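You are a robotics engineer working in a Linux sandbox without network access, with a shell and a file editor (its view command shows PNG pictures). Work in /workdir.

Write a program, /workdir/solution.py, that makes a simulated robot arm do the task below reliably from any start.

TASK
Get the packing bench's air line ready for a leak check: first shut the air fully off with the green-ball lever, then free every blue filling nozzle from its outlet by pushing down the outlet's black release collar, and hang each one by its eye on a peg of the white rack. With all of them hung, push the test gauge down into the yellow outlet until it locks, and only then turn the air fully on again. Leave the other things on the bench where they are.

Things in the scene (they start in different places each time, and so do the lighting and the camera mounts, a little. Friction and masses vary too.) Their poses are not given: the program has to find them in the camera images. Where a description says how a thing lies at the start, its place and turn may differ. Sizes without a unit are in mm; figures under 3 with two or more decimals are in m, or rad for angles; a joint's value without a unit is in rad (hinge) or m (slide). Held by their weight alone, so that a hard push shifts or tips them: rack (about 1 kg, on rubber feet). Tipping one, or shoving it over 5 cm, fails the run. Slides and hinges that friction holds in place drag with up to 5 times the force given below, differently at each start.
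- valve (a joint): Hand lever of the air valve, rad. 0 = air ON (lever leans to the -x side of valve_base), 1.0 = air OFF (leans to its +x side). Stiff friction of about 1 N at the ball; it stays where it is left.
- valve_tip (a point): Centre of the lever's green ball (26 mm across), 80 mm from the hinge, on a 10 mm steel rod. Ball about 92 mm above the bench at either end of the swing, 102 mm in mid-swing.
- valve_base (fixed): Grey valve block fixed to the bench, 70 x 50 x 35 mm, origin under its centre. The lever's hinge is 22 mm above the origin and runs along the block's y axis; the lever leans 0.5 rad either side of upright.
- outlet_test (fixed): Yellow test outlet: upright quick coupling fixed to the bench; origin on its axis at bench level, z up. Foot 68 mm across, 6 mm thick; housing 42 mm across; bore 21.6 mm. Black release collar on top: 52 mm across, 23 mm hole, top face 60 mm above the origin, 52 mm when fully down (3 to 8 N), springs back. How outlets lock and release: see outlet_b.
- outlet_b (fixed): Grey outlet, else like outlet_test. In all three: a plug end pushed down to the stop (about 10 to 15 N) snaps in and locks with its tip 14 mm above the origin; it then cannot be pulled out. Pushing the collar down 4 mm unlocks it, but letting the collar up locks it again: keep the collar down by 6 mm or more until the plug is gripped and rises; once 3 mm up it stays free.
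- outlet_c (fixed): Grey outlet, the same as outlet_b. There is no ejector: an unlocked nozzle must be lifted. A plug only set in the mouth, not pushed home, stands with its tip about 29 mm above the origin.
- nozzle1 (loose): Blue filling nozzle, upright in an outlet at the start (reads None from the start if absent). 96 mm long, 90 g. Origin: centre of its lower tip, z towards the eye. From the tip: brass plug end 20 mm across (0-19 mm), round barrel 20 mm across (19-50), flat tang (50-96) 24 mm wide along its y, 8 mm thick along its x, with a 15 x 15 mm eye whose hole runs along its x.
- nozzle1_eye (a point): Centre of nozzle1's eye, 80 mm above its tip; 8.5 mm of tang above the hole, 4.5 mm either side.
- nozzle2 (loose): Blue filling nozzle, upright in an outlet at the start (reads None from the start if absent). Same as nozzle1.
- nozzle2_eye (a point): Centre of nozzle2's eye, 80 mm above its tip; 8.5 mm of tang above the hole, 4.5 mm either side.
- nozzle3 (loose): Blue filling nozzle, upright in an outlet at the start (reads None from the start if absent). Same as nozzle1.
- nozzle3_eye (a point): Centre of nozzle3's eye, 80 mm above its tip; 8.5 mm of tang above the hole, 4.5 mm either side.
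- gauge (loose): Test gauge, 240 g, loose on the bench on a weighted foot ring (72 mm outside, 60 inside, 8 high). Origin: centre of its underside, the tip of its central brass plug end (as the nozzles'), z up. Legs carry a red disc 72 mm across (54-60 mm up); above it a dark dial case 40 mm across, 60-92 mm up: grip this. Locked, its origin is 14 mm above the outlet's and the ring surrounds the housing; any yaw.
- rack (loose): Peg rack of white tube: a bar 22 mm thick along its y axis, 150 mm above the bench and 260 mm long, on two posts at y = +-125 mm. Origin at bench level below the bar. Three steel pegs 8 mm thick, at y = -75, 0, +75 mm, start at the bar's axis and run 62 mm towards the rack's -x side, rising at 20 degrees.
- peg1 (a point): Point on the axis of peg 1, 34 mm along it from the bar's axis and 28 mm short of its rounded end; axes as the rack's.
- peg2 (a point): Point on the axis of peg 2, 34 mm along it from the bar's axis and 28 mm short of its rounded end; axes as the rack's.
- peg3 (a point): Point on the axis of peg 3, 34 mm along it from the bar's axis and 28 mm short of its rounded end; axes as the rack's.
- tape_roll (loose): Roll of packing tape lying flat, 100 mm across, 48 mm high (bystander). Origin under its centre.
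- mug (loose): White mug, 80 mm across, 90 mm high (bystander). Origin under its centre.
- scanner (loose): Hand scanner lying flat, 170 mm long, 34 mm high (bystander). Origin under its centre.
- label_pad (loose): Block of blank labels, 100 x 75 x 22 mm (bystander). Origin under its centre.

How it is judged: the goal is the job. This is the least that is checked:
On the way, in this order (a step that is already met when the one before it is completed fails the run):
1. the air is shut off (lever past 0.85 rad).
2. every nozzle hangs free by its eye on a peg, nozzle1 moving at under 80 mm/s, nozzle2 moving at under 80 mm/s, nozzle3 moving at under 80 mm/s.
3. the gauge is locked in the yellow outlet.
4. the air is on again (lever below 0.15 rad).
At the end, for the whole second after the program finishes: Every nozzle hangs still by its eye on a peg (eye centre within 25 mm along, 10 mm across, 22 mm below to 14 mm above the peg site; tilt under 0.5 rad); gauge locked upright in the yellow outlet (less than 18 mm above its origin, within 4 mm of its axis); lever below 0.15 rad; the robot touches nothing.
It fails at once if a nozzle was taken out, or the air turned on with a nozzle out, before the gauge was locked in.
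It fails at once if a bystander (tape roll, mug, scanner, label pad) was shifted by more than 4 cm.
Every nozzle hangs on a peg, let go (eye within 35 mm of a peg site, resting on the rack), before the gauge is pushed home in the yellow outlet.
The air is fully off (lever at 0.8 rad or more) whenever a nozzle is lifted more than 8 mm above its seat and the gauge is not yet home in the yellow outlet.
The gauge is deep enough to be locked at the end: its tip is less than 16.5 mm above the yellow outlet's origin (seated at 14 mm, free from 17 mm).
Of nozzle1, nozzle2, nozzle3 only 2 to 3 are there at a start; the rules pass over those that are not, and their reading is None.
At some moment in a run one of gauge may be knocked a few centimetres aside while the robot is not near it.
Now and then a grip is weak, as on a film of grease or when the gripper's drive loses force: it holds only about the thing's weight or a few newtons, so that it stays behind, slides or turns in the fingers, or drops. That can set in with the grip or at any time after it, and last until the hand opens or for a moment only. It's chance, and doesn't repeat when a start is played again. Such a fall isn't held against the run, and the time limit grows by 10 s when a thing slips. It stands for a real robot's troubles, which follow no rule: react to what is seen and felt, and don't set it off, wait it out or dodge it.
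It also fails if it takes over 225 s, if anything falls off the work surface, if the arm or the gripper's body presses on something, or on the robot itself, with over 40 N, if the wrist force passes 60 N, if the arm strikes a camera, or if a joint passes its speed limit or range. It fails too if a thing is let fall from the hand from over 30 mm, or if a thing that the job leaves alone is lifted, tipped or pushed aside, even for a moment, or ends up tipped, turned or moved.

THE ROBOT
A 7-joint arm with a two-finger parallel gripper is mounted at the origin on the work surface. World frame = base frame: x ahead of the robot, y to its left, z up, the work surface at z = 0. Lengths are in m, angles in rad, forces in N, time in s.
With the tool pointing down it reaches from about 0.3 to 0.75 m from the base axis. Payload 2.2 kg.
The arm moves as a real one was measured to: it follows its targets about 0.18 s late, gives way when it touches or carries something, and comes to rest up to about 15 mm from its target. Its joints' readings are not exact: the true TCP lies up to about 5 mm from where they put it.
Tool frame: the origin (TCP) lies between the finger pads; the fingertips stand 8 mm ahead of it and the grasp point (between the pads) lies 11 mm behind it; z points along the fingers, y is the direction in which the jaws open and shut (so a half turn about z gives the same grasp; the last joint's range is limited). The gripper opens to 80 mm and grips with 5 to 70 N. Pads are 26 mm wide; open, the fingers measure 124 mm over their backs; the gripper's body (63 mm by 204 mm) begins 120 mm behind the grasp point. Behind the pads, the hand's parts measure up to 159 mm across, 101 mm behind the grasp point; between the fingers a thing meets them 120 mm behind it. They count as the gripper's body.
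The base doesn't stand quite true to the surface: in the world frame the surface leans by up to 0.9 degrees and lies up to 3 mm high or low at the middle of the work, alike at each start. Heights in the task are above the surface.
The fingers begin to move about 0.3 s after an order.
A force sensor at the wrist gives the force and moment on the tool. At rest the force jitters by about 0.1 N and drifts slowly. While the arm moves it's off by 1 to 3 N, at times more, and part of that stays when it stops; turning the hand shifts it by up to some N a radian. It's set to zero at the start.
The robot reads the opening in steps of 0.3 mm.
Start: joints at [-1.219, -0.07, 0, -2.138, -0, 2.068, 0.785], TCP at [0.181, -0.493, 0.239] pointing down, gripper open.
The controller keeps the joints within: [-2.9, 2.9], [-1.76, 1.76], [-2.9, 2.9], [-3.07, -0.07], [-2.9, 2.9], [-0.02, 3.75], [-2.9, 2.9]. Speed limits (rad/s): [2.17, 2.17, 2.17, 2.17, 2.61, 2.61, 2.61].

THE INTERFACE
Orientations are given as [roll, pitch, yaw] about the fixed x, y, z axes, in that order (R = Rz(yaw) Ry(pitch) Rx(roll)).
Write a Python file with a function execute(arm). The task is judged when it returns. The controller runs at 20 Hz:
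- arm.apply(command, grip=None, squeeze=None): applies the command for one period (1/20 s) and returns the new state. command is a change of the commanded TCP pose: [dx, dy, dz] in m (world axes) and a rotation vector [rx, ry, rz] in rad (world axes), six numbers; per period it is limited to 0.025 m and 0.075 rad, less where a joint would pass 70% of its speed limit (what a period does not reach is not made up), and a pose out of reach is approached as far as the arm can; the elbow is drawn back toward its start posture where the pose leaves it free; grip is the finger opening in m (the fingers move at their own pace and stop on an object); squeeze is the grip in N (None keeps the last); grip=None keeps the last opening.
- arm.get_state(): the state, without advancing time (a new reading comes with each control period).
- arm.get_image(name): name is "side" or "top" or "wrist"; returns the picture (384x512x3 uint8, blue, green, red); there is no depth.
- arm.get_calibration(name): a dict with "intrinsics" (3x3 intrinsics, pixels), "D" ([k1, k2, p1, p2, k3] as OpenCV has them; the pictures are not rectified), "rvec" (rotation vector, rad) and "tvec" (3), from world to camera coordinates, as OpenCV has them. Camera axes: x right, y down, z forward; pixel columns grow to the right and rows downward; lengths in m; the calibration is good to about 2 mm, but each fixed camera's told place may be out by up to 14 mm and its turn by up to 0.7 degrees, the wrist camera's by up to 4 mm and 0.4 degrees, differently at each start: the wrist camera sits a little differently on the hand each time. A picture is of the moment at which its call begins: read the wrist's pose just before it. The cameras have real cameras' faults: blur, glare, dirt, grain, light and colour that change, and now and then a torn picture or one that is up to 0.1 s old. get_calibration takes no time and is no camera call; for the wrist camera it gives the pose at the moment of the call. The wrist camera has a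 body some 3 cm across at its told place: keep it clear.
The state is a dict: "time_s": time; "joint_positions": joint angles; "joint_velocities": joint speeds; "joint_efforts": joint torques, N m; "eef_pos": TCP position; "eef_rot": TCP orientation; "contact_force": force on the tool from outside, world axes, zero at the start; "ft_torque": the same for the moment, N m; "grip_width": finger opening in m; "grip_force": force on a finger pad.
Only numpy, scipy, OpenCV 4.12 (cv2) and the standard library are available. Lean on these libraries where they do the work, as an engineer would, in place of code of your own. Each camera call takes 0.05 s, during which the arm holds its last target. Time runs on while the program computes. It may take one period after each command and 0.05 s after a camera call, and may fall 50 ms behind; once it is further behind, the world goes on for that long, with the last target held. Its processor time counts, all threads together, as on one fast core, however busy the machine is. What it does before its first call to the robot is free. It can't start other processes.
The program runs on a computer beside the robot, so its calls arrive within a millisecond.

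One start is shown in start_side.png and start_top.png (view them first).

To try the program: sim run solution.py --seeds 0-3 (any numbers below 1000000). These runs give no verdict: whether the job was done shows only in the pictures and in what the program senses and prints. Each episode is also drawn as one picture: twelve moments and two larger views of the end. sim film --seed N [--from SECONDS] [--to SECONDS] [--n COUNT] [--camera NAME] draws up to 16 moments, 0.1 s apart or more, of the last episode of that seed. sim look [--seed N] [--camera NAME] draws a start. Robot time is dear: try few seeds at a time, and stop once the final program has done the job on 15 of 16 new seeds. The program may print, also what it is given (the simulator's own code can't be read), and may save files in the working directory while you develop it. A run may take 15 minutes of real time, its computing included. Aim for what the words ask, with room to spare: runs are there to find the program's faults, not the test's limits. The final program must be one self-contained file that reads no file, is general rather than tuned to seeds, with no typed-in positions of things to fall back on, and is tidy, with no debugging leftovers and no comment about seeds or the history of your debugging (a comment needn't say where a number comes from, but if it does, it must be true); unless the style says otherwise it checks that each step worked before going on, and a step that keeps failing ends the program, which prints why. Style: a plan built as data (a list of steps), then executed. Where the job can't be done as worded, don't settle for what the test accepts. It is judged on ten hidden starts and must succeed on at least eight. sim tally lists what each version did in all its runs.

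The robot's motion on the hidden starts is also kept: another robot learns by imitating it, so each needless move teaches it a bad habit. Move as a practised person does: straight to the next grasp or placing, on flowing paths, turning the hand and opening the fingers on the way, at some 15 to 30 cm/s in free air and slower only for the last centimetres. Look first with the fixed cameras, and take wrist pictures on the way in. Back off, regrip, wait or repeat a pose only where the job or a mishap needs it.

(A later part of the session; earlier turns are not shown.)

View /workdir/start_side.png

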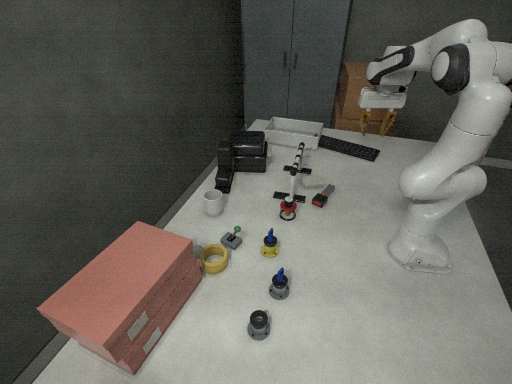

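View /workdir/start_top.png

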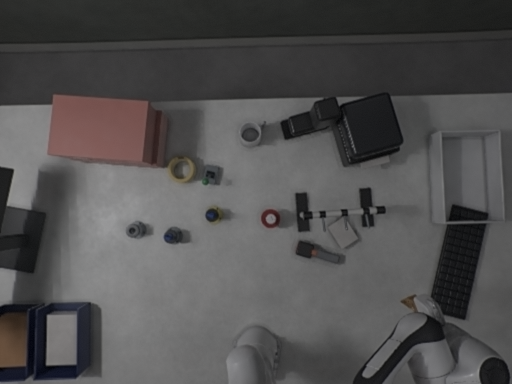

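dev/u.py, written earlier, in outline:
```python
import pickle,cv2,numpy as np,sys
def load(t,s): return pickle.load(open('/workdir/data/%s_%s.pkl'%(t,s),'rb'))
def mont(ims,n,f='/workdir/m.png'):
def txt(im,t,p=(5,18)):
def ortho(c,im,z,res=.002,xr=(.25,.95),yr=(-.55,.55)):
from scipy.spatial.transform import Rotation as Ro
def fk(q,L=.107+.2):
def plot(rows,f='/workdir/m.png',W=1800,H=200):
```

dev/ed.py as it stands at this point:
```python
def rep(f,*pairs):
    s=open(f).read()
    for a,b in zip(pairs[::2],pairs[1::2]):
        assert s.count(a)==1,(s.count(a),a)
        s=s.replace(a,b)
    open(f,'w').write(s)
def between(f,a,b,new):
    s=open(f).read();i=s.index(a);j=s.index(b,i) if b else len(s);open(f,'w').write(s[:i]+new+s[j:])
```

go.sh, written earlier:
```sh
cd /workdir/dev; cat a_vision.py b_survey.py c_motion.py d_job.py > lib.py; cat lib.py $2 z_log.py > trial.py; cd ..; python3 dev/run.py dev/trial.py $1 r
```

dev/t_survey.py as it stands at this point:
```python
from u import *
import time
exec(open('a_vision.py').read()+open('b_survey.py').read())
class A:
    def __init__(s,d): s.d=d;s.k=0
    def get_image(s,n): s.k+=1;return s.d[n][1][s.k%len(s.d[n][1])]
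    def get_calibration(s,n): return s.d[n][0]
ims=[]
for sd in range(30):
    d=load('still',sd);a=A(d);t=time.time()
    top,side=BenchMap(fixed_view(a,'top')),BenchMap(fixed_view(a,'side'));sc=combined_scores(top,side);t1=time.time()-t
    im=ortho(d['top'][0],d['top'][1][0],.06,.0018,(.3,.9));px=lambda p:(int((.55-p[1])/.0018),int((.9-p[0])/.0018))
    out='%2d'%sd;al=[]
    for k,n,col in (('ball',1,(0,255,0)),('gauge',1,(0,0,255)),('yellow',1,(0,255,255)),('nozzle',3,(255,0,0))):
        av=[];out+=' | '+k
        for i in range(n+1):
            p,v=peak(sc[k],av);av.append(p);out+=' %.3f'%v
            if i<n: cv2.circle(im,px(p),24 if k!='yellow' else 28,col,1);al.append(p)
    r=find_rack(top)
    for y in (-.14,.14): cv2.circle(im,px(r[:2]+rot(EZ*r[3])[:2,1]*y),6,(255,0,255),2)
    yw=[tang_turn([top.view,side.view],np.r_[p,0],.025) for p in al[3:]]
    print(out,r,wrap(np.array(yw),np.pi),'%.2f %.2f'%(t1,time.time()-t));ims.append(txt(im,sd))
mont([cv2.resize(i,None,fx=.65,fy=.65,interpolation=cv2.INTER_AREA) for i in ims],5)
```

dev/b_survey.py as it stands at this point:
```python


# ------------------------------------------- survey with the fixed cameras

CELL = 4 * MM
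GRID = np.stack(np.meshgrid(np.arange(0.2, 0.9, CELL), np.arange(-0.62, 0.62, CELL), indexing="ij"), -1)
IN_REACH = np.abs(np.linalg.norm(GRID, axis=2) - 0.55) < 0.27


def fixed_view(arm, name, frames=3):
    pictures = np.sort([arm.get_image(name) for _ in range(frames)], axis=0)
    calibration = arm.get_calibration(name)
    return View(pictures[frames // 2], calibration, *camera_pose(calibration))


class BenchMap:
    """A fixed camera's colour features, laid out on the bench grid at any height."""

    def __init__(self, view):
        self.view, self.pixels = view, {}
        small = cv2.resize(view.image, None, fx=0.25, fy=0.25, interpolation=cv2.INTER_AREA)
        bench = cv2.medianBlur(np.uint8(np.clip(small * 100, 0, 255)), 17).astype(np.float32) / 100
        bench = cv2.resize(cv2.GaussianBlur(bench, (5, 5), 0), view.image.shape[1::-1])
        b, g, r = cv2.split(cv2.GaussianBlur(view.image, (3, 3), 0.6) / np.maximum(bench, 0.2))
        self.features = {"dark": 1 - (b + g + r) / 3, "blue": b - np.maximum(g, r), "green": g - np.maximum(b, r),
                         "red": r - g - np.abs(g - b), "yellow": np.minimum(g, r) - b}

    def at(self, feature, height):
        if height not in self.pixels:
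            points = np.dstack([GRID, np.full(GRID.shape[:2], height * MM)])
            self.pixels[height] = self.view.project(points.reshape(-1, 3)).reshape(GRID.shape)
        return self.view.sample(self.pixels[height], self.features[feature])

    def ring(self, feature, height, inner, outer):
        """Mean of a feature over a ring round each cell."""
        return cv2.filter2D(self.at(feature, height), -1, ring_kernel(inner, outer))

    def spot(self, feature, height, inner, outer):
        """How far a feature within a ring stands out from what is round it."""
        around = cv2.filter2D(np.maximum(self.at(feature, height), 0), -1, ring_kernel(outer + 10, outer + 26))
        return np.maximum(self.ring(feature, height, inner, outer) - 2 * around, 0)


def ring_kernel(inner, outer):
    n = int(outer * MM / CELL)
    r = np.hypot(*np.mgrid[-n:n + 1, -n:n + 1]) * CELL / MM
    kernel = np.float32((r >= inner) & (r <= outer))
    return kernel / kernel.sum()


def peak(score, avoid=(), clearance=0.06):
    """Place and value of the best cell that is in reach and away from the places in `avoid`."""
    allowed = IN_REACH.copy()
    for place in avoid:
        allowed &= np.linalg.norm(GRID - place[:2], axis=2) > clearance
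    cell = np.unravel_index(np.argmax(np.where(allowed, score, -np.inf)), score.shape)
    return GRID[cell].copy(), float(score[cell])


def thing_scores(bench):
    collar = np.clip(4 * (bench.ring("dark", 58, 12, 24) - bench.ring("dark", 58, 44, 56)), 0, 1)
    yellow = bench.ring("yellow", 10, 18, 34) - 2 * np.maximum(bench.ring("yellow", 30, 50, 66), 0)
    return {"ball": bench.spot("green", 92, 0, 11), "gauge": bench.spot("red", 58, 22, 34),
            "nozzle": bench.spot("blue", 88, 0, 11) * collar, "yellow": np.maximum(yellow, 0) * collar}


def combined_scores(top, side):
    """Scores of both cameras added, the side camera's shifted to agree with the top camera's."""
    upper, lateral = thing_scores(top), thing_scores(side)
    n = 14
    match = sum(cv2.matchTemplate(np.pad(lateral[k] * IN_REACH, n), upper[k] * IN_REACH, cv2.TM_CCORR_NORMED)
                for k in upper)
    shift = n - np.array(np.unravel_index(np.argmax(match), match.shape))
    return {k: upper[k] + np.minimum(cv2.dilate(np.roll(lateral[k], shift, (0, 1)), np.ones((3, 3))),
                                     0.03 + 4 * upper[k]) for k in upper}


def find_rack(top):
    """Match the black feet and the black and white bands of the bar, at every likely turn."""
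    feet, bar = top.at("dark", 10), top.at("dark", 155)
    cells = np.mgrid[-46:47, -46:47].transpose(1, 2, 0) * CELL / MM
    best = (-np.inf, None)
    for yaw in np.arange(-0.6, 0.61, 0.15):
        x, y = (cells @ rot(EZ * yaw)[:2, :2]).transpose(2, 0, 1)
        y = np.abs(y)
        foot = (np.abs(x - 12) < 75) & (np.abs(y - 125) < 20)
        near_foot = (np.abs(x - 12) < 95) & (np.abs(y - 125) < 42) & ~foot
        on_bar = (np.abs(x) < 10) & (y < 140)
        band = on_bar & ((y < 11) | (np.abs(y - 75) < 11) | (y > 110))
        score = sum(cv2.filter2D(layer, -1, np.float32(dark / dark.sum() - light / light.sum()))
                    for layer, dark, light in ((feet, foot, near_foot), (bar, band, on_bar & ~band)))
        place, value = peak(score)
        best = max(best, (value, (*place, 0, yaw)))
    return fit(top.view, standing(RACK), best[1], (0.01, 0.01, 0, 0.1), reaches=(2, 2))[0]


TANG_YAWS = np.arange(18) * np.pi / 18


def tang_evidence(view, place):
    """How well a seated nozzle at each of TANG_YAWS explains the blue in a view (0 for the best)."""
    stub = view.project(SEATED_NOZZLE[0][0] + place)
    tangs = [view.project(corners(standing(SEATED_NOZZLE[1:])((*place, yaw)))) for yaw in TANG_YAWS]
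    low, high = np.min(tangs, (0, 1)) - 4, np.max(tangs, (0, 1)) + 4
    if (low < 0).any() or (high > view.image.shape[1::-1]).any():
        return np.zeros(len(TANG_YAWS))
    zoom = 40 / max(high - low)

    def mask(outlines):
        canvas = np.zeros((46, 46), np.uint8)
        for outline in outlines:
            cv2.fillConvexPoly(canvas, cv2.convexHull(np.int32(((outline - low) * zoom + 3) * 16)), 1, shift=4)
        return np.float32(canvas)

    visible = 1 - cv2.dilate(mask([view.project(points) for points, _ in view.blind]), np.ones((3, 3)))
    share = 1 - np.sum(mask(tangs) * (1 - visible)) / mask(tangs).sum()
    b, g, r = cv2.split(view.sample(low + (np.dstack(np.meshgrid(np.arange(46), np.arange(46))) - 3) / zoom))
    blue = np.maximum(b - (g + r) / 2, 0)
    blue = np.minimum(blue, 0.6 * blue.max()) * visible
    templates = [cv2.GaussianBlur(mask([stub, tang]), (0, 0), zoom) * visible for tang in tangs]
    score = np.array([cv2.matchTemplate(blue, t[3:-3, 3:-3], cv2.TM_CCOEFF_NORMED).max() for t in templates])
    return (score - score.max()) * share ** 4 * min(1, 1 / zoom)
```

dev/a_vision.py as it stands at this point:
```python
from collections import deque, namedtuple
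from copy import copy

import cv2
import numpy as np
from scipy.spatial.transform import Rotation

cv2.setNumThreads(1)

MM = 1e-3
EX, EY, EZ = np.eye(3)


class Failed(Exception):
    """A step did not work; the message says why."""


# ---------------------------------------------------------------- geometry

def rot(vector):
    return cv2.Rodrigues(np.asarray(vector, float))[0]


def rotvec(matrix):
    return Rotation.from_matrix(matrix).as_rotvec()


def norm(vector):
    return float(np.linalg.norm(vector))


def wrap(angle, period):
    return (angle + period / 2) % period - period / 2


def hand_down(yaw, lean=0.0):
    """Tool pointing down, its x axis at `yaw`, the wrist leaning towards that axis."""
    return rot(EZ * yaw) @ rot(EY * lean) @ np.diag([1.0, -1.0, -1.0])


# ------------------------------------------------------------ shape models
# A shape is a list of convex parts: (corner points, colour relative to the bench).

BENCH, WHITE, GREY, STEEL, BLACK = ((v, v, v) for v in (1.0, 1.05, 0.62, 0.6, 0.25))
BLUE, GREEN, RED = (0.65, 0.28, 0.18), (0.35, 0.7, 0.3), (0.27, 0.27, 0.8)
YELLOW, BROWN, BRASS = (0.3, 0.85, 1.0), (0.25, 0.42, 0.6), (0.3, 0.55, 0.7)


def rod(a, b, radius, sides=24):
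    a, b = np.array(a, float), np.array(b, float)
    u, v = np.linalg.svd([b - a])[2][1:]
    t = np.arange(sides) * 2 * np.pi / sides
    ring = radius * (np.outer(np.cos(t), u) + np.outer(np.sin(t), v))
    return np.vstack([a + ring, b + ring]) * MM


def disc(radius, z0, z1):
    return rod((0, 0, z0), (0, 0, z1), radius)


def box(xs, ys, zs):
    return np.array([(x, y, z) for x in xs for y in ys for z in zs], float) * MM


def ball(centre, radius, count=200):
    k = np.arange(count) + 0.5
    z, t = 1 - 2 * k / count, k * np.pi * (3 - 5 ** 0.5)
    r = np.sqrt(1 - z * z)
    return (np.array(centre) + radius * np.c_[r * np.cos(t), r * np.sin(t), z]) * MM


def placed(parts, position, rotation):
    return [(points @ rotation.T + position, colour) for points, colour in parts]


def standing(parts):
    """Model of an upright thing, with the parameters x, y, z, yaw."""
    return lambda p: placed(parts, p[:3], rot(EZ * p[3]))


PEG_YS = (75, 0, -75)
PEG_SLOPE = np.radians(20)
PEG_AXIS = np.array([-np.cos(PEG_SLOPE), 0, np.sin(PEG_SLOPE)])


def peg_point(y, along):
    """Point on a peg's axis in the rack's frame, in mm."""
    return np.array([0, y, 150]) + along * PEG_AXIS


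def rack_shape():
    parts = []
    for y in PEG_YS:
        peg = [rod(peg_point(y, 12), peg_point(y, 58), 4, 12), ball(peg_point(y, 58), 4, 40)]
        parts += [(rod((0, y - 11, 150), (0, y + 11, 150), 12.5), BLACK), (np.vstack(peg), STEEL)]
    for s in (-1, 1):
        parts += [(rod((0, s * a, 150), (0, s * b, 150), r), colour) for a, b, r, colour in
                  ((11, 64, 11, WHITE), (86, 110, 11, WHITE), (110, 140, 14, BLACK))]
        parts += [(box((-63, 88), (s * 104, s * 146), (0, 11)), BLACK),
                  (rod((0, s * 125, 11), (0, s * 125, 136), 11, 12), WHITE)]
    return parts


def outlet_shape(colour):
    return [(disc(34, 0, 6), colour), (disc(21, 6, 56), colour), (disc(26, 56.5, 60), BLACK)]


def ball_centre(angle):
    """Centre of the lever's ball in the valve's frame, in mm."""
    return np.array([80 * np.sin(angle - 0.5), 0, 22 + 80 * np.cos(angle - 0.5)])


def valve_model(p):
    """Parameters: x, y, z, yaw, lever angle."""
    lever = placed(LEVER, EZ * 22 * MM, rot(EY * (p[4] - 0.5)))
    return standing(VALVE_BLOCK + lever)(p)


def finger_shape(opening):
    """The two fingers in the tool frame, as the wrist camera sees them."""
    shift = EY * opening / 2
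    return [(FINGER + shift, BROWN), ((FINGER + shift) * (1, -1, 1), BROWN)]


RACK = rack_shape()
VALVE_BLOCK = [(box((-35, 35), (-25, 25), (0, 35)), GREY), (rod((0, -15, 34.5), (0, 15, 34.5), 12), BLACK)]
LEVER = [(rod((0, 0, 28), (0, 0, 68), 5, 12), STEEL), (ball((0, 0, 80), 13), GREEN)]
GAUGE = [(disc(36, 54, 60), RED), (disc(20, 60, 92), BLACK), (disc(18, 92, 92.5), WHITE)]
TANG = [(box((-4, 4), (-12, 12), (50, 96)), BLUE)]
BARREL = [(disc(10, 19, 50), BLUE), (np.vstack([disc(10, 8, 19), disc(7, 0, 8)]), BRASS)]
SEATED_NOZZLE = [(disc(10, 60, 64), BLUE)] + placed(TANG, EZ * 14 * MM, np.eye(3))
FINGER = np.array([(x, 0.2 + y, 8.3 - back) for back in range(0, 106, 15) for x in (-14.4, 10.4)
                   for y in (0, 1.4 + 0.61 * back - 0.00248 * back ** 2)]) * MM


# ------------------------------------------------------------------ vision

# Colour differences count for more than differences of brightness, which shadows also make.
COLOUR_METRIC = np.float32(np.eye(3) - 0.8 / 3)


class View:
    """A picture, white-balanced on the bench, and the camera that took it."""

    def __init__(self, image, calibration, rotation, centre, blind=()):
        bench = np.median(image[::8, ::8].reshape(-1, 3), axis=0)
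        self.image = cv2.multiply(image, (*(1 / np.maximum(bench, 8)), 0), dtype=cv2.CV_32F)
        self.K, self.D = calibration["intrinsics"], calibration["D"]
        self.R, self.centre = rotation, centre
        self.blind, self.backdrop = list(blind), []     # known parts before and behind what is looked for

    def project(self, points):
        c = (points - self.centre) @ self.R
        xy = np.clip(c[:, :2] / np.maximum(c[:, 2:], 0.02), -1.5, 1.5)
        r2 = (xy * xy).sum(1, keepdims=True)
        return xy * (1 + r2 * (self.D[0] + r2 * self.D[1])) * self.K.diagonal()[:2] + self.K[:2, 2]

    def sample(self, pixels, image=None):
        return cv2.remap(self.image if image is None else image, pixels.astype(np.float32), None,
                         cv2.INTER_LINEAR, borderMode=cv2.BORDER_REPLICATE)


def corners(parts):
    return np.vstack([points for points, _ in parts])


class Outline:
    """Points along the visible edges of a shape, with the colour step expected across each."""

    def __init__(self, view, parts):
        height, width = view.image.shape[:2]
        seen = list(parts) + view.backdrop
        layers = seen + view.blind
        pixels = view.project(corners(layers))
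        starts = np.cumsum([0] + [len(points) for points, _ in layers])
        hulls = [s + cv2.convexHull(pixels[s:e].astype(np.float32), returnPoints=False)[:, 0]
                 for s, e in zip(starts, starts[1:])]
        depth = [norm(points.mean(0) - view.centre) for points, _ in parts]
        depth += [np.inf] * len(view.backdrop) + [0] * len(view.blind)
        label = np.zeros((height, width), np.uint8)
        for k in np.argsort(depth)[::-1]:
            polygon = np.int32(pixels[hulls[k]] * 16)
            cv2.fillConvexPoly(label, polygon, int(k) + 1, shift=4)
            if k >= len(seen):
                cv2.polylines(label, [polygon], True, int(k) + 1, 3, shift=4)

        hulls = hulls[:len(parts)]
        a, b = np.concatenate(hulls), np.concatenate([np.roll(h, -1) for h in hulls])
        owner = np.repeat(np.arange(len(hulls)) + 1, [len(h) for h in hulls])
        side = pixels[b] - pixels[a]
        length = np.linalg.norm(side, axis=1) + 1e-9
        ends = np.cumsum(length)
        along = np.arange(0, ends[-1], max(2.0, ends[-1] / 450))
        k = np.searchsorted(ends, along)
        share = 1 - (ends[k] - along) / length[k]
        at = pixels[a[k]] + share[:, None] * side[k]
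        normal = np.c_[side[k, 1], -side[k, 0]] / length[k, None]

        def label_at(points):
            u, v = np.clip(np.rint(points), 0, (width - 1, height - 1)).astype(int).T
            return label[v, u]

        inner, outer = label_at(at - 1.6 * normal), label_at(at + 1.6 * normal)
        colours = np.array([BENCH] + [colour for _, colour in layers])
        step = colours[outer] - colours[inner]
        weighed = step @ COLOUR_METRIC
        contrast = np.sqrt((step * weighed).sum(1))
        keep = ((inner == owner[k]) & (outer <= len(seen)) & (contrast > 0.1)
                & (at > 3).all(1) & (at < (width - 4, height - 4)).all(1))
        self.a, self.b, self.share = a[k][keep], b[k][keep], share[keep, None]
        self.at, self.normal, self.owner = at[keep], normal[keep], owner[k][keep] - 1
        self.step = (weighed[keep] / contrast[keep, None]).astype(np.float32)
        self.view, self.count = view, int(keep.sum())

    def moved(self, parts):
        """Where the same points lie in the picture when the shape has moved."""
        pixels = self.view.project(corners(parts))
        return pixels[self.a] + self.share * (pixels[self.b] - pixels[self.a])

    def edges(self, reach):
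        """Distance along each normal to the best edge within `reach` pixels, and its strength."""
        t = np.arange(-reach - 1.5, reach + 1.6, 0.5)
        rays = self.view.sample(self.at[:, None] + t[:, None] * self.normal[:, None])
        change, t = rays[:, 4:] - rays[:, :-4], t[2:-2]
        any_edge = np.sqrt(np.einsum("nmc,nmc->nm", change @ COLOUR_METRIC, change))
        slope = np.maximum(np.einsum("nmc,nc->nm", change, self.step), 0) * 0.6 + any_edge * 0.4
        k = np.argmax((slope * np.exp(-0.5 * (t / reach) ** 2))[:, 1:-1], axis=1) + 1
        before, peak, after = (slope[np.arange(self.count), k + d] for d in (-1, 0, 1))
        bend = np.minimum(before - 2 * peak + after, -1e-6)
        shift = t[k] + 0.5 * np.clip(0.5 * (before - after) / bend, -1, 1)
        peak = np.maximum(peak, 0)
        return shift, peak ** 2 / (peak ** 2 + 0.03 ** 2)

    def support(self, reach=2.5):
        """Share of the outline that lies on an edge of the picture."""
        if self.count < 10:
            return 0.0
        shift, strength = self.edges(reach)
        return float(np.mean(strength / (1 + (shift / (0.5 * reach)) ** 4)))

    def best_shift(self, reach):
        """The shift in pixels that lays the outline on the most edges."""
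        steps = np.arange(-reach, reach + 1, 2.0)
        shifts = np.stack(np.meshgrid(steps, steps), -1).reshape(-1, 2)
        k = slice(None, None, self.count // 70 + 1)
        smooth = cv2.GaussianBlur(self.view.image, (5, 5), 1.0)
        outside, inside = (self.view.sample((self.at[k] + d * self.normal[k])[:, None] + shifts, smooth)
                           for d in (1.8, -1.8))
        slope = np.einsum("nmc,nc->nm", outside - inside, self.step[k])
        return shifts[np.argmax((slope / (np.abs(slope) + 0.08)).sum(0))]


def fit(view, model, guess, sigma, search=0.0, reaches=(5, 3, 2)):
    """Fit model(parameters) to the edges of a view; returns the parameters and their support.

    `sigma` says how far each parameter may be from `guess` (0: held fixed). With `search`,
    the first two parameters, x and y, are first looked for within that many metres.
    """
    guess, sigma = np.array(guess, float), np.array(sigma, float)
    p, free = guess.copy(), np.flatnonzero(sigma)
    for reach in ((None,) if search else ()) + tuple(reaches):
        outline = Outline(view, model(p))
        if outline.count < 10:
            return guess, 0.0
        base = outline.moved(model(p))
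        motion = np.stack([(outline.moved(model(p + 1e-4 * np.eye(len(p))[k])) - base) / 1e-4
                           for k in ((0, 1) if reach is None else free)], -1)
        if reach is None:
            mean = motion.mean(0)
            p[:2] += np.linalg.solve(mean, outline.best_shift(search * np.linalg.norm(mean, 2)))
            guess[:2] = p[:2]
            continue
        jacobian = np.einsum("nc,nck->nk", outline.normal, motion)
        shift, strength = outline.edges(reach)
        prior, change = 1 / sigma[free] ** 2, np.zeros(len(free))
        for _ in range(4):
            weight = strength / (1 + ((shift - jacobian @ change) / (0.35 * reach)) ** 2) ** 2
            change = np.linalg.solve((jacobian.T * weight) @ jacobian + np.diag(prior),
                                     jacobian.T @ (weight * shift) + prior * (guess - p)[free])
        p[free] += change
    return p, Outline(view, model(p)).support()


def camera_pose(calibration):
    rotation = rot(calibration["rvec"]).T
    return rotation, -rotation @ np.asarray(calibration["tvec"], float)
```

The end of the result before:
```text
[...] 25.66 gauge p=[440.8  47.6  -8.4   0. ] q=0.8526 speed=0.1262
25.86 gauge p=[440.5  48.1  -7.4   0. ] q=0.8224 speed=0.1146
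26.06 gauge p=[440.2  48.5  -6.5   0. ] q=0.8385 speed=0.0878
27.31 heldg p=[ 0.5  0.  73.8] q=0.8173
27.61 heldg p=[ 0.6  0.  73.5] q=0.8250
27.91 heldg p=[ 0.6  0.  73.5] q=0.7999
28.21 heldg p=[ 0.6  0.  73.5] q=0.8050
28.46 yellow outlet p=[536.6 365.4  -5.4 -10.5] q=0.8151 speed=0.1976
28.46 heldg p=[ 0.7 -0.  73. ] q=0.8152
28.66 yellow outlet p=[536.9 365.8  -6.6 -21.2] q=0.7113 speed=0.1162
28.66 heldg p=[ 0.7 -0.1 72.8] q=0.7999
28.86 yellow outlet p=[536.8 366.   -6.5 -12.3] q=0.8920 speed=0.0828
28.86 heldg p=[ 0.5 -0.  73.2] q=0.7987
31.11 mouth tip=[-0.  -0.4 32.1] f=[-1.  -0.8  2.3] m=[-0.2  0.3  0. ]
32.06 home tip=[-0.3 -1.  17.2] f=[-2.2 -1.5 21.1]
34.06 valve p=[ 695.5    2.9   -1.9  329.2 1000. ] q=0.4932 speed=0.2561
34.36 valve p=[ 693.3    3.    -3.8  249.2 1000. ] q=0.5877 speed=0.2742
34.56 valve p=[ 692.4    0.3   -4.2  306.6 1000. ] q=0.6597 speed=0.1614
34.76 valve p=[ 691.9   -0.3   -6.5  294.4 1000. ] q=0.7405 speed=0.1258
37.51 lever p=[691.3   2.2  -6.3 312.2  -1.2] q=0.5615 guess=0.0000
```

```bash
cd /workdir/dev; cat > inj1.py <<'E'

def execute(arm):
    job=Job(arm);h=job.hand
    job.throw_lever(1.0)
    def snap(n):
        log(n,view=job.camera.look())
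    for k,o in enumerate(sorted(job.loaded,key=lambda o:o is not job.yellow)[:2]):
        job.free_nozzle(o)
        g=(job.rack.point((-150,0,175)),hand_down(0));t0=h.time
        h.move(lambda:g,FAST,lambda:h.time>t0+.35+.3*k);h.fingers(.04);t0=h.time
        h.move(lambda:g,FAST,lambda:h.time>t0+.45);g=(np.r_[h.aim[0][:2]-[.03,0],.26],hand_down(0));h.fingers(.08)
        h.move(lambda:g,FAST);h.hold(lambda:False,1.);snap('drop');h.hold(lambda:False,1.);snap('drop')
        if k==0:
            g=(job.rack.point((-95,75,150)),hand_down(job.rack.pose[3],HANG_LEAN));job.travel(lambda:g,margin=0);h.settle(.003);snap('rack');job.rise(.21)
    job.take_gauge();o=job.yellow
    R=h.R.copy();job.rise(h.p[2]+.13)
    g=(o.place+EZ*.175-R[:,0]*.05,R);h.move(lambda:g,FAST);o.forget(.02);w=job.watching(o)
    g=(o.place+EZ*.155-R[:,0]*.06,R);h.move(lambda:g,BRISK,w);h.hold(lambda:False,.8,watch=w)
    for d in ((3.,0),(0,3.),(-4.5,0),(0,-4.5)):
        at=lambda z:(lambda:(o.place+EZ*z*MM+R@np.r_[d,0]*MM-R@job.held[:3],R))
        h.move(at(72),BRISK);h.settle(.0015);h.zero_force();m0=h.state['ft_torque'];h.push_limit=10;h.move(at(36),SLOW*.8);h.hold(lambda:False,.7)
        print(d,R.T@(h.p+h.R@job.held[:3]-o.place)*1e3,R.T@h.force,R.T@(h.state['ft_torque']-m0));h.relax();job.rise(o.place[2]+.15)
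    job.rise(.175);g=(np.array([.4,-.05,.175]),R);t0=h.time;h.move(lambda:g,FAST,lambda:h.time>t0+.4);h.fingers(.07);t0=h.time;h.move(lambda:g,FAST,lambda:h.time>t0+.45)
    g=(np.r_[h.aim[0][:2],.28],R);h.move(lambda:g,FAST);h.hold(lambda:False,1.);snap('gdrop')
E
time bash go.sh 7 inj1.py;  bash go.sh 10 inj1.py; python3 - <<'E'
from u import *
ims=[]
for s in (7,10):
    St,I,LG=load('r',s);ims+=[txt(I[e['img']][3],e['name']) for e in LG if e['name'] in('drop','rack','gdrop') and 'p' not in e]
mont(ims,4)
E
```

View /workdir/m.png

```text
seed 7: ran (42.5 s, 0.15 s of it while the program computed)
  peaks (forces smoothed over 0.04 s; joint_speed as a share of its limit): {'wrist_N': 18.7, 'joint_speed': 0.5}
  printed:
    (3.0, 0) [  1.13418663  -0.19554162 -35.32713633] [-2.57588443  0.23268785 -0.42962266] [-0.03567178 -0.91770613 -0.01240722]
    (0, 3.0) [ -1.12501454   0.66469273 -34.83451481] [-0.79119932 -1.62235298  0.51934503] [ 0.70930617 -0.20924856 -0.01058191]
    (-4.5, 0) [ -2.27071036   0.46947554 -36.10466398] [ 2.60232365 -0.25537892  0.96596951] [2.85752399e-01 8.60610261e-01 7.28805423e-04]
    (0, -4.5) [  0.03820426  -1.96295999 -36.20571001] [-0.93604626  1.55963873  0.40507694] [-0.60449684 -0.31350574  0.00791785]
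    ID 23f0ec79
seed 7 drawn, picture: /workdir/pics/film_38_7.png
1 run

seed 10: ran (43.93 s, 0.07 s of it while the program computed)
  peaks (forces smoothed over 0.04 s; joint_speed as a share of its limit): {'wrist_N': 17.28, 'joint_speed': 0.39}
  printed:
    (3.0, 0) [  0.54239929  -0.25042736 -35.24350748] [-1.63785144 -0.46127507 -0.28714625] [ 0.05740528 -0.64873339 -0.00254779]
    (0, 3.0) [ -1.49884114   0.89789541 -34.01725079] [-0.91119083 -2.38129353  0.74466276] [ 1.00576785 -0.22333056 -0.00475658]
    (-4.5, 0) [ -2.48336426   0.64990759 -35.96754717] [ 2.50385955 -0.77694141  0.41636132] [0.21098171 0.80814268 0.00629836]
    (0, -4.5) [ -0.50024497  -2.10214821 -36.10266516] [-0.63712495  1.94905538  0.33705431] [-0.75282817 -0.32709332  0.00562785]
    ID c679488c
seed 10 drawn, picture: /workdir/pics/film_39_10.png
1 run


real	3m18.137s
user	0m0.168s
sys	0m0.067s
```

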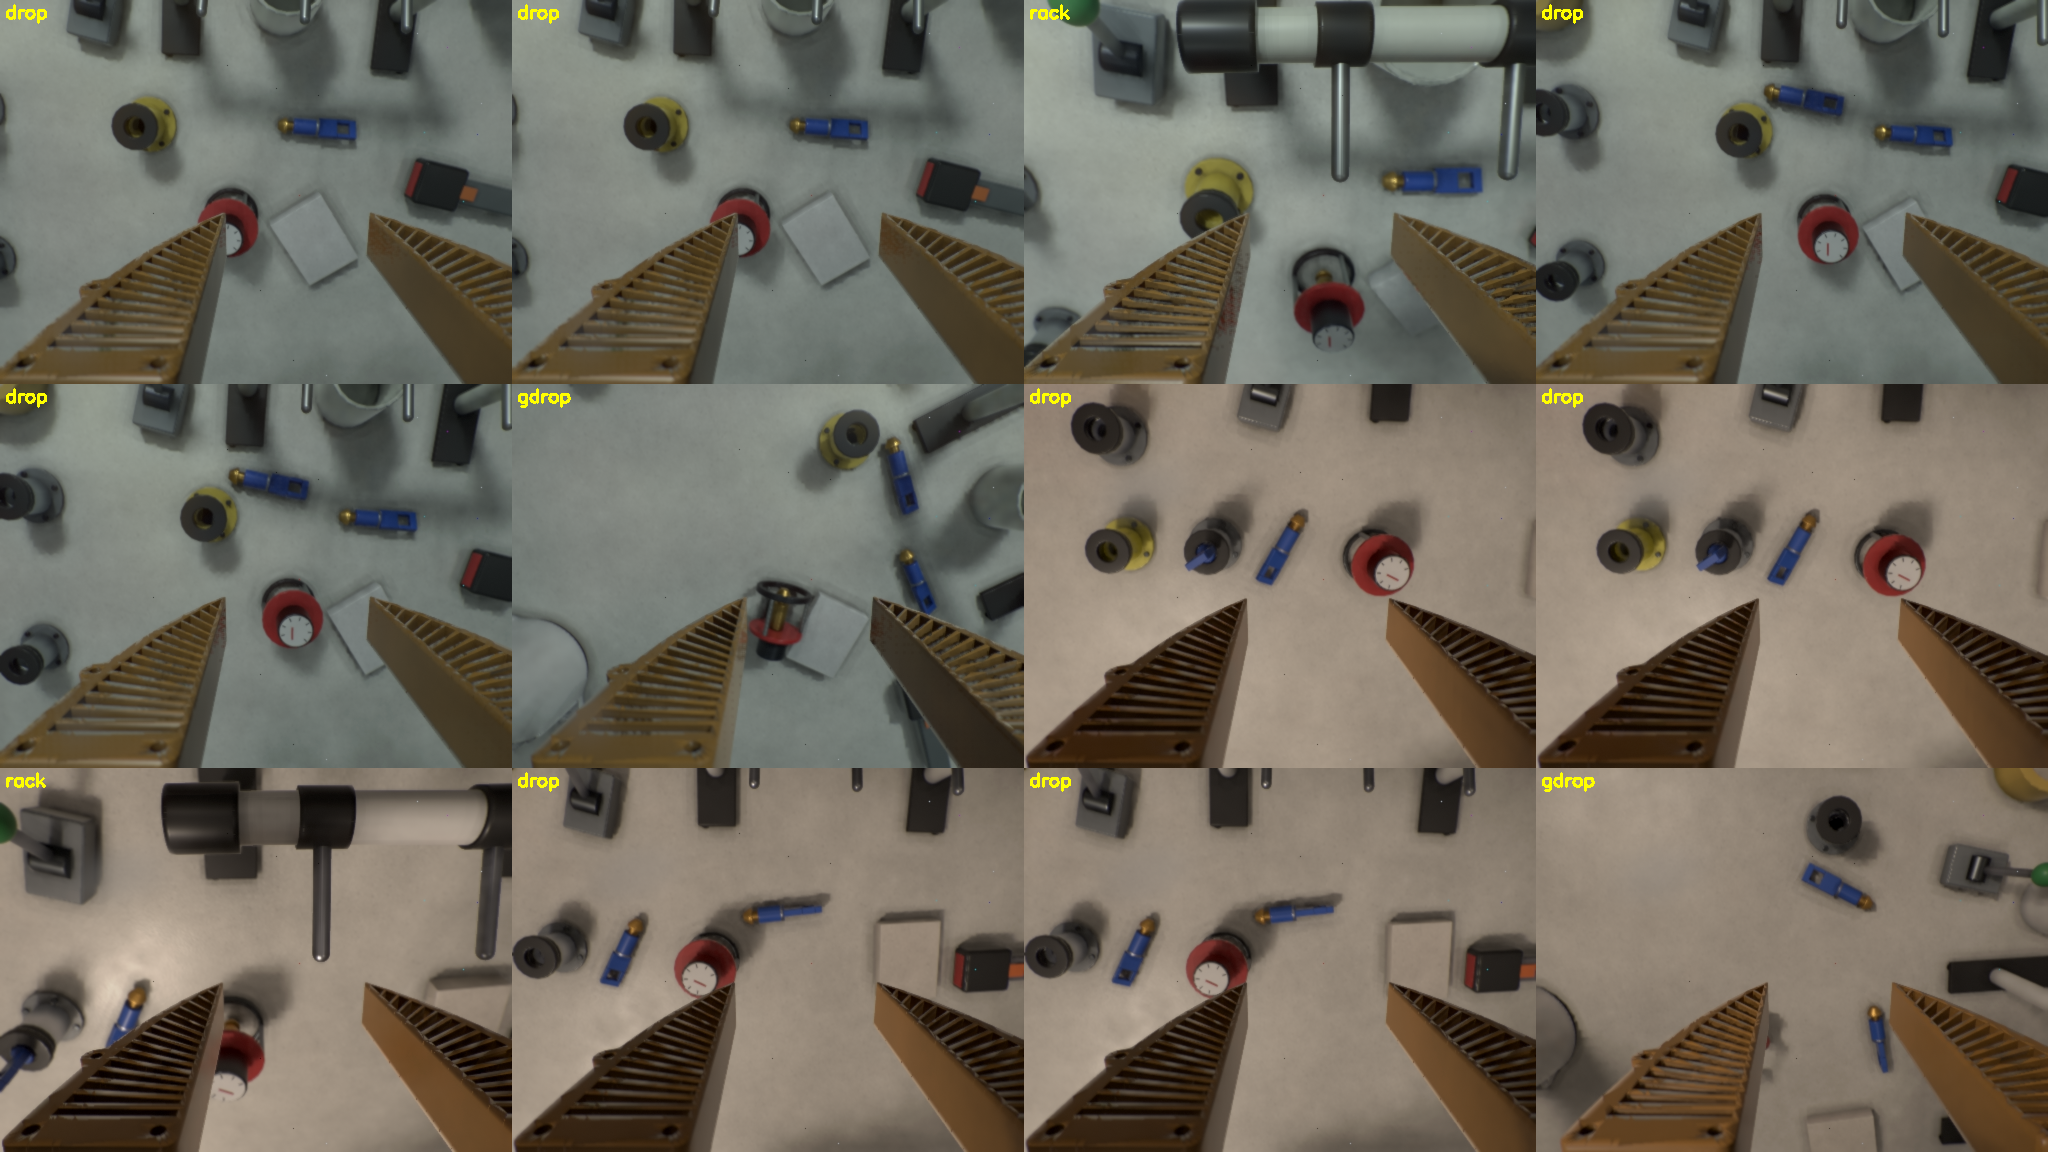

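```bash
cd /workdir/dev; python3 - <<'E'
from ed import *
rep('b_survey.py','''    collar = np.clip(4 * (bench.ring("dark", 58, 12, 24) - bench.ring("dark", 58, 44, 56)), 0, 1)
''','''    collar = np.maximum(bench.ring("dark", 58, 12, 24) - bench.ring("dark", 58, 44, 56), 0)
''','* collar, "yellow": np.maximum(yellow, 0) * collar}','* np.minimum(4 * collar, 1),\n            "yellow": np.sqrt(np.maximum(yellow, 0) * collar)}','bench.ring("yellow", 30, 50, 66)','bench.ring("yellow", 30, 46, 70)',
'TANG_YAWS = ','''def mug_under(top, rack):
    """Place of the mug if it stands under the rack's bar: a circle of its size, less what the rack hides."""
    cells = np.mgrid[-130:131:2, -130:131:2].transpose(1, 2, 0)
    points = np.dstack([cells, np.full(cells.shape[:2], 88)]) * MM @ rot(EZ * rack[3]).T + rack[:3]
    pixels = top.view.project(points.reshape(-1, 3)).reshape(cells.shape)
    dark = top.view.sample(pixels, top.features["dark"])
    hidden = top.view.sample(pixels, top.view.silhouette(standing(RACK)(rack), 1))
    gx, gy = cv2.Sobel(dark, -1, 0, 1), cv2.Sobel(dark, -1, 1, 0)
    weight = (1 - hidden) / (gx * gx + gy * gy + 0.12 ** 2)
    x, y = np.mgrid[-42:43:2, -42:43:2]
    rim = (np.abs(np.hypot(x, y) - 37) < 5) / (x * x + y * y + 1)
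    score = (cv2.filter2D((gx * gx - gy * gy) * weight, -1, rim * (x * x - y * y))
             + cv2.filter2D(4 * gx * gy * weight, -1, rim * x * y))
    score /= cv2.filter2D(1 - hidden, -1, np.float32(rim > 0)) + 100
    score[np.abs(cells).max(2) > 72] = 0
    cell = np.unravel_index(np.argmax(score), score.shape)
    return points[cell], score[cell]


TANG_YAWS = ''')
rep('a_vision.py',"    def sample(self",'''    def silhouette(self, parts, margin):
        """A picture that is 1 within `margin` pixels of the parts, and 0 elsewhere."""
        mask = np.zeros(self.image.shape[:2], np.uint8)
        for points, _ in parts:
            cv2.fillConvexPoly(mask, cv2.convexHull(np.int32(self.project(points) * 16)), 1, shift=4)
        return np.float32(cv2.dilate(mask, np.ones((2 * margin + 1,) * 2)))

    def sample(self''')
s=open('t_survey.py').read()
import re
s=re.sub(r"    yw=.*\n","    m,v=mug_under(top,r);m2,v2=find_m(top,al)\n",s).replace("r,wrap(np.array(yw),np.pi)","'| mug %.2f'%v,m[:2],'elsewhere %.2f'%v2")
s=s.replace("ims=[]","""def find_m(top,al):
    return max((mug_under(top,np.array([x,y,0,0.])) for x in (.72,.76,.8,.84) for y in (0,-.08)),key=lambda a:a[1])
ims=[]""",1)
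open('t_survey.py','w').write(s)
E
python3 t_survey.py
```

```text
 0 | ball 0.254 0.041 | gauge 0.514 0.030 | yellow 0.517 0.144 | nozzle 0.347 0.315 0.030 0.030 | mug 0.40 [ 0.4996 -0.2757] elsewhere 0.68 0.41 0.98
 1 | ball 0.349 0.012 | gauge 0.536 0.045 | yellow 0.591 0.145 | nozzle 0.302 0.297 0.023 0.021 | mug 0.23 [ 0.7052 -0.0995] elsewhere 0.61 0.31 0.82
 2 | ball 0.332 0.030 | gauge 0.464 0.064 | yellow 0.528 0.208 | nozzle 0.334 0.294 0.011 0.009 | mug 0.25 [ 0.5131 -0.34  ] elsewhere 0.66 0.33 0.83
 3 | ball 0.435 0.038 | gauge 0.541 0.086 | yellow 0.666 0.247 | nozzle 0.285 0.280 0.041 0.037 | mug 0.20 [ 0.5191 -0.1787] elsewhere 0.67 0.33 0.91
 4 | ball 0.403 0.030 | gauge 0.548 0.064 | yellow 0.668 0.270 | nozzle 0.417 0.347 0.347 0.030 | mug 0.37 [ 0.4879 -0.0716] elsewhere 0.47 0.31 0.85
 5 | ball 0.369 0.008 | gauge 0.499 0.046 | yellow 0.497 0.148 | nozzle 0.386 0.326 0.299 0.019 | mug 0.21 [ 0.5867 -0.2581] elsewhere 0.66 0.36 0.95
 6 | ball 0.383 0.030 | gauge 0.551 0.060 | yellow 0.620 0.306 | nozzle 0.375 0.292 0.289 0.018 | mug 0.13 [ 0.5887 -0.2134] elsewhere 0.54 0.35 0.96
 7 | ball 0.339 0.083 | gauge 0.547 0.078 | yellow 0.581 0.330 | nozzle 0.322 0.274 0.043 0.030 | mug 0.48 [ 0.676  -0.1392] elsewhere 0.58 0.34 0.78
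 8 | ball 0.329 0.030 | gauge 0.483 0.040 | yellow 0.606 0.155 | nozzle 0.285 0.235 0.232 0.025 | mug 0.36 [ 0.5687 -0.3655] elsewhere 0.63 0.31 0.82
 9 | ball 0.380 0.044 | gauge 0.425 0.044 | yellow 0.439 0.145 | nozzle 0.327 0.270 0.269 0.036 | mug 0.19 [ 0.6928 -0.1795] elsewhere 0.53 0.26 0.84
10 | ball 0.326 0.054 | gauge 0.498 0.030 | yellow 0.593 0.144 | nozzle 0.376 0.345 0.043 0.030 | mug 0.28 [ 0.706  -0.1574] elsewhere 0.49 0.31 0.79
11 | ball 0.241 0.026 | gauge 0.286 0.025 | yellow 0.520 0.256 | nozzle 0.257 0.252 0.214 0.021 | mug 0.22 [ 0.46   -0.3414] elsewhere 0.57 0.26 0.76
12 | ball 0.300 0.030 | gauge 0.342 0.031 | yellow 0.641 0.209 | nozzle 0.350 0.283 0.267 0.017 | mug 0.19 [ 0.6281 -0.2492] elsewhere 0.63 0.32 0.87
13 | ball 0.374 0.043 | gauge 0.576 0.095 | yellow 0.547 0.179 | nozzle 0.254 0.243 0.028 0.018 | mug 0.14 [ 0.5654 -0.2145] elsewhere 0.58 0.25 0.63
14 | ball 0.304 0.030 | gauge 0.181 0.036 | yellow 0.478 0.154 | nozzle 0.293 0.245 0.017 0.011 | mug 0.56 [ 0.5596 -0.0839] elsewhere 0.65 0.22 0.58
15 | ball 0.294 0.030 | gauge 0.419 0.039 | yellow 0.514 0.220 | nozzle 0.368 0.321 0.007 0.006 | mug 0.26 [ 0.5304 -0.2161] elsewhere 0.62 0.28 0.85
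16 | ball 0.262 0.030 | gauge 0.511 0.050 | yellow 0.534 0.126 | nozzle 0.399 0.271 0.030 0.027 | mug 0.14 [ 0.5666 -0.3062] elsewhere 0.52 0.30 0.82
17 | ball 0.340 0.053 | gauge 0.497 0.113 | yellow 0.483 0.199 | nozzle 0.292 0.226 0.034 0.027 | mug 0.29 [ 0.726  -0.1705] elsewhere 0.58 0.30 0.77
18 | ball 0.359 0.031 | gauge 0.445 0.030 | yellow 0.503 0.156 | nozzle 0.447 0.338 0.058 0.051 | mug 0.18 [ 0.5304 -0.1861] elsewhere 0.62 0.32 0.87
19 | ball 0.308 0.033 | gauge 0.325 0.043 | yellow 0.456 0.135 | nozzle 0.252 0.230 0.028 0.020 | mug 0.14 [ 0.6974 -0.1578] elsewhere 0.60 0.30 0.75
20 | ball 0.335 0.040 | gauge 0.445 0.057 | yellow 0.601 0.200 | nozzle 0.415 0.282 0.059 0.045 | mug 0.20 [ 0.6731 -0.1364] elsewhere 0.67 0.28 0.74
21 | ball 0.226 0.044 | gauge 0.416 0.030 | yellow 0.464 0.229 | nozzle 0.298 0.244 0.216 0.034 | mug 0.35 [ 0.4604 -0.231 ] elsewhere 0.66 0.31 0.86
22 | ball 0.308 0.068 | gauge 0.241 0.030 | yellow 0.566 0.158 | nozzle 0.442 0.330 0.329 0.033 | mug 0.21 [ 0.4676 -0.2532] elsewhere 0.66 0.32 0.80
23 | ball 0.286 0.025 | gauge 0.473 0.035 | yellow 0.503 0.214 | nozzle 0.320 0.299 0.029 0.024 | mug 0.33 [ 0.5207 -0.268 ] elsewhere 0.57 0.31 0.77
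24 | ball 0.403 0.013 | gauge 0.511 0.040 | yellow 0.442 0.184 | nozzle 0.328 0.288 0.269 0.033 | mug 0.20 [ 0.4922 -0.1984] elsewhere 0.62 0.31 0.95
25 | ball 0.300 0.057 | gauge 0.520 0.051 | yellow 0.423 0.214 | nozzle 0.285 0.258 0.040 0.030 | mug 0.30 [ 0.5219 -0.331 ] elsewhere 0.59 0.32 0.85
26 | ball 0.297 0.030 | gauge 0.510 0.061 | yellow 0.540 0.241 | nozzle 0.302 0.291 0.267 0.021 | mug 0.25 [ 0.5618 -0.2765] elsewhere 0.63 0.33 0.88
27 | ball 0.278 0.084 | gauge 0.568 0.040 | yellow 0.607 0.325 | nozzle 0.308 0.297 0.028 0.025 | mug 0.21 [ 0.5465 -0.2089] elsewhere 0.59 0.32 0.88
28 | ball 0.192 0.062 | gauge 0.495 0.048 | yellow 0.445 0.181 | nozzle 0.455 0.238 0.042 0.034 | mug 0.30 [ 0.5515 -0.3488] elsewhere 0.63 0.30 0.78
29 | ball 0.250 0.018 | gauge 0.421 0.030 | yellow 0.473 0.400 | nozzle 0.314 0.222 0.204 0.025 | mug 0.28 [ 0.5076 -0.1899] elsewhere 0.61 0.31 0.81
```

```bash
cd /workdir/dev; python3 - <<'E'
exec(open('t_survey.py').read().split("def find_m")[0])
for sd in (29,7,27,6,11,26):
    d=load('still',sd);a=A(d)
    top,side=BenchMap(fixed_view(a,'top')),BenchMap(fixed_view(a,'side'));sc=combined_scores(top,side)['yellow'];t=thing_scores(top)['yellow'];s=thing_scores(side)['yellow']
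    for m in (sc,t,s):
        p,v=peak(m);p2,v2=peak(m,[p]);print(sd,p,'%.2f'%v,p2,'%.2f'%v2,end=' | ')
    print()
E
```

```text
29 [0.516 0.364] 0.47 [0.708 0.192] 0.40 | 29 [0.516 0.364] 0.27 [0.708 0.192] 0.13 | 29 [0.7   0.212] 0.27 [0.508 0.388] 0.20 | 
7 [0.532 0.032] 0.58 [0.716 0.26 ] 0.33 | 7 [0.536 0.028] 0.23 [0.728 0.264] 0.18 | 7 [0.532 0.048] 0.37 [0.712 0.26 ] 0.22 | 
27 [0.504 0.136] 0.61 [0.696 0.268] 0.32 | 27 [0.504 0.132] 0.27 [0.708 0.272] 0.13 | 27 [0.484 0.156] 0.36 [0.668 0.284] 0.26 | 
6 [0.604 0.372] 0.62 [0.68  0.272] 0.31 | 6 [0.604 0.372] 0.26 [0.736 0.26 ] 0.12 | 6 [0.612 0.388] 0.36 [0.68  0.276] 0.21 | 
11 [0.412 0.036] 0.52 [0.676 0.252] 0.26 | 11 [0.412 0.032] 0.12 [0.676 0.268] 0.11 | 11 [0.44  0.036] 0.41 [0.692 0.24 ] 0.19 | 
26 [0.46  0.324] 0.54 [0.76  0.256] 0.24 | 26 [0.46  0.324] 0.21 [0.764 0.264] 0.14 | 26 [0.472 0.328] 0.33 [0.784 0.228] 0.17 |
```

```bash
cd /workdir/dev; python3 - <<'E'
from ed import *
rep('b_survey.py','bench.ring("dark", 58, 12, 24) - bench.ring("dark", 58, 44, 56)','bench.ring("black", 58, 12, 24) - bench.ring("black", 58, 44, 56)',
'''        b, g, r = cv2.split(cv2.GaussianBlur(view.image, (3, 3), 0.6) / np.maximum(bench, 0.2))
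        self.features = {"dark": 1 - (b + g + r) / 3, "blue": b - np.maximum(g, r), "green": g - np.maximum(b, r),
                         "red": r - g - np.abs(g - b), "yellow": np.minimum(g, r) - b}
''','''        self.features = colour_features(cv2.GaussianBlur(view.image, (3, 3), 0.6) / np.maximum(bench, 0.2))
''')
rep('a_vision.py',"class View:",'''def colour_features(image):
    b, g, r = cv2.split(image)
    return {"dark": 1 - (b + g + r) / 3, "black": 1 - np.maximum(g, r), "blue": b - np.maximum(g, r),
            "green": g - np.maximum(b, r), "red": r - g - np.abs(g - b), "yellow": np.minimum(g, r) - b}


class View:''')
E
python3 t_survey.py | cut -c1-100
python3 - <<'E'
import sys;sys.path.insert(0,'/workdir/dev')
from u import *
ims=[]
for s,k,c in ((7,0,(318,128)),(10,3,(275,145)),(7,4,(270,232)),(7,3,(270,100))):
    St,I,LG=load('r',s);e=[e for e in LG if e['name'] in('drop','gdrop')][k];im=I[e['img']][3]
    ims.append(cv2.resize(im[c[1]-55:c[1]+55,c[0]-55:c[0]+55],(480,480),interpolation=cv2.INTER_CUBIC))
mont(ims,4)
E
```

View /workdir/m.png

```text
 0 | ball 0.254 0.041 | gauge 0.514 0.030 | yellow 0.520 0.138 | nozzle 0.347 0.315 0.030 0.030 | mu
 1 | ball 0.349 0.012 | gauge 0.536 0.045 | yellow 0.597 0.126 | nozzle 0.302 0.297 0.028 0.020 | mu
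 2 | ball 0.332 0.030 | gauge 0.464 0.069 | yellow 0.543 0.193 | nozzle 0.334 0.293 0.011 0.009 | mu
 3 | ball 0.435 0.038 | gauge 0.541 0.086 | yellow 0.670 0.223 | nozzle 0.285 0.280 0.041 0.036 | mu
 4 | ball 0.403 0.030 | gauge 0.548 0.064 | yellow 0.684 0.274 | nozzle 0.417 0.347 0.347 0.030 | mu
 5 | ball 0.369 0.008 | gauge 0.499 0.046 | yellow 0.512 0.156 | nozzle 0.386 0.326 0.299 0.019 | mu
 6 | ball 0.383 0.030 | gauge 0.551 0.060 | yellow 0.636 0.317 | nozzle 0.375 0.292 0.289 0.018 | mu
 7 | ball 0.339 0.083 | gauge 0.547 0.078 | yellow 0.586 0.312 | nozzle 0.322 0.274 0.043 0.030 | mu
 8 | ball 0.329 0.030 | gauge 0.483 0.040 | yellow 0.616 0.145 | nozzle 0.285 0.235 0.232 0.025 | mu
 9 | ball 0.380 0.044 | gauge 0.425 0.044 | yellow 0.454 0.122 | nozzle 0.327 0.270 0.269 0.034 | mu
10 | ball 0.326 0.054 | gauge 0.498 0.030 | yellow 0.606 0.129 | nozzle 0.376 0.345 0.043 0.030 | mu
11 | ball 0.241 0.026 | gauge 0.286 0.025 | yellow 0.524 0.228 | nozzle 0.257 0.252 0.214 0.018 | mu
12 | ball 0.300 0.030 | gauge 0.342 0.031 | yellow 0.657 0.187 | nozzle 0.350 0.283 0.269 0.017 | mu
13 | ball 0.374 0.043 | gauge 0.576 0.095 | yellow 0.548 0.170 | nozzle 0.254 0.243 0.023 0.018 | mu
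14 | ball 0.304 0.030 | gauge 0.181 0.036 | yellow 0.480 0.139 | nozzle 0.293 0.245 0.012 0.011 | mu
15 | ball 0.294 0.030 | gauge 0.419 0.039 | yellow 0.522 0.213 | nozzle 0.368 0.321 0.007 0.006 | mu
16 | ball 0.262 0.030 | gauge 0.511 0.050 | yellow 0.535 0.125 | nozzle 0.399 0.271 0.030 0.027 | mu
17 | ball 0.340 0.053 | gauge 0.497 0.113 | yellow 0.485 0.214 | nozzle 0.292 0.226 0.034 0.027 | mu
18 | ball 0.359 0.031 | gauge 0.445 0.030 | yellow 0.514 0.162 | nozzle 0.447 0.338 0.051 0.045 | mu
19 | ball 0.308 0.033 | gauge 0.325 0.043 | yellow 0.461 0.129 | nozzle 0.252 0.230 0.028 0.020 | mu
20 | ball 0.335 0.040 | gauge 0.445 0.057 | yellow 0.613 0.175 | nozzle 0.415 0.282 0.048 0.045 | mu
21 | ball 0.226 0.044 | gauge 0.416 0.030 | yellow 0.468 0.212 | nozzle 0.298 0.244 0.216 0.028 | mu
22 | ball 0.308 0.068 | gauge 0.241 0.030 | yellow 0.576 0.175 | nozzle 0.442 0.330 0.329 0.032 | mu
23 | ball 0.286 0.025 | gauge 0.473 0.035 | yellow 0.511 0.187 | nozzle 0.320 0.299 0.029 0.024 | mu
24 | ball 0.403 0.013 | gauge 0.511 0.040 | yellow 0.447 0.179 | nozzle 0.328 0.288 0.269 0.031 | mu
25 | ball 0.300 0.057 | gauge 0.520 0.051 | yellow 0.432 0.201 | nozzle 0.285 0.258 0.040 0.030 | mu
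26 | ball 0.297 0.030 | gauge 0.510 0.061 | yellow 0.545 0.239 | nozzle 0.302 0.291 0.267 0.021 | mu
27 | ball 0.278 0.084 | gauge 0.568 0.040 | yellow 0.604 0.300 | nozzle 0.308 0.297 0.027 0.025 | mu
28 | ball 0.192 0.062 | gauge 0.495 0.048 | yellow 0.455 0.171 | nozzle 0.455 0.238 0.042 0.034 | mu
29 | ball 0.250 0.018 | gauge 0.421 0.030 | yellow 0.475 0.394 | nozzle 0.314 0.222 0.204 0.020 | mu
```

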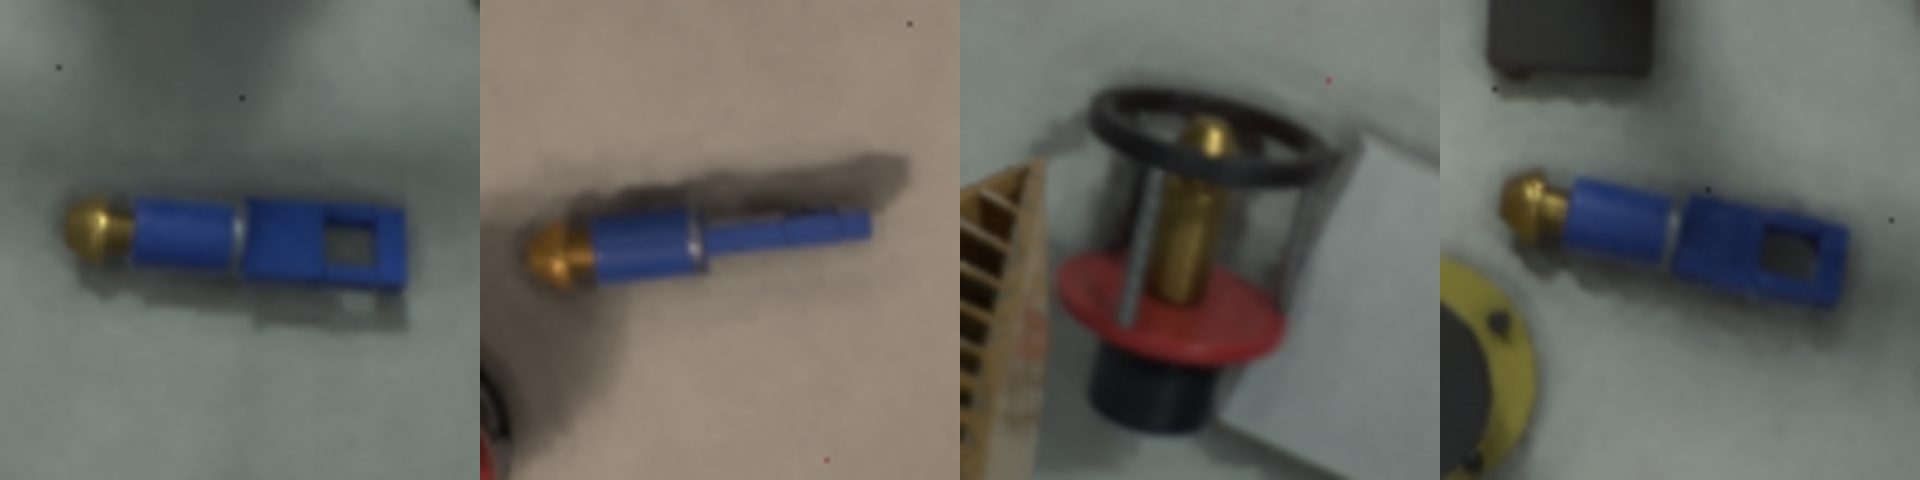

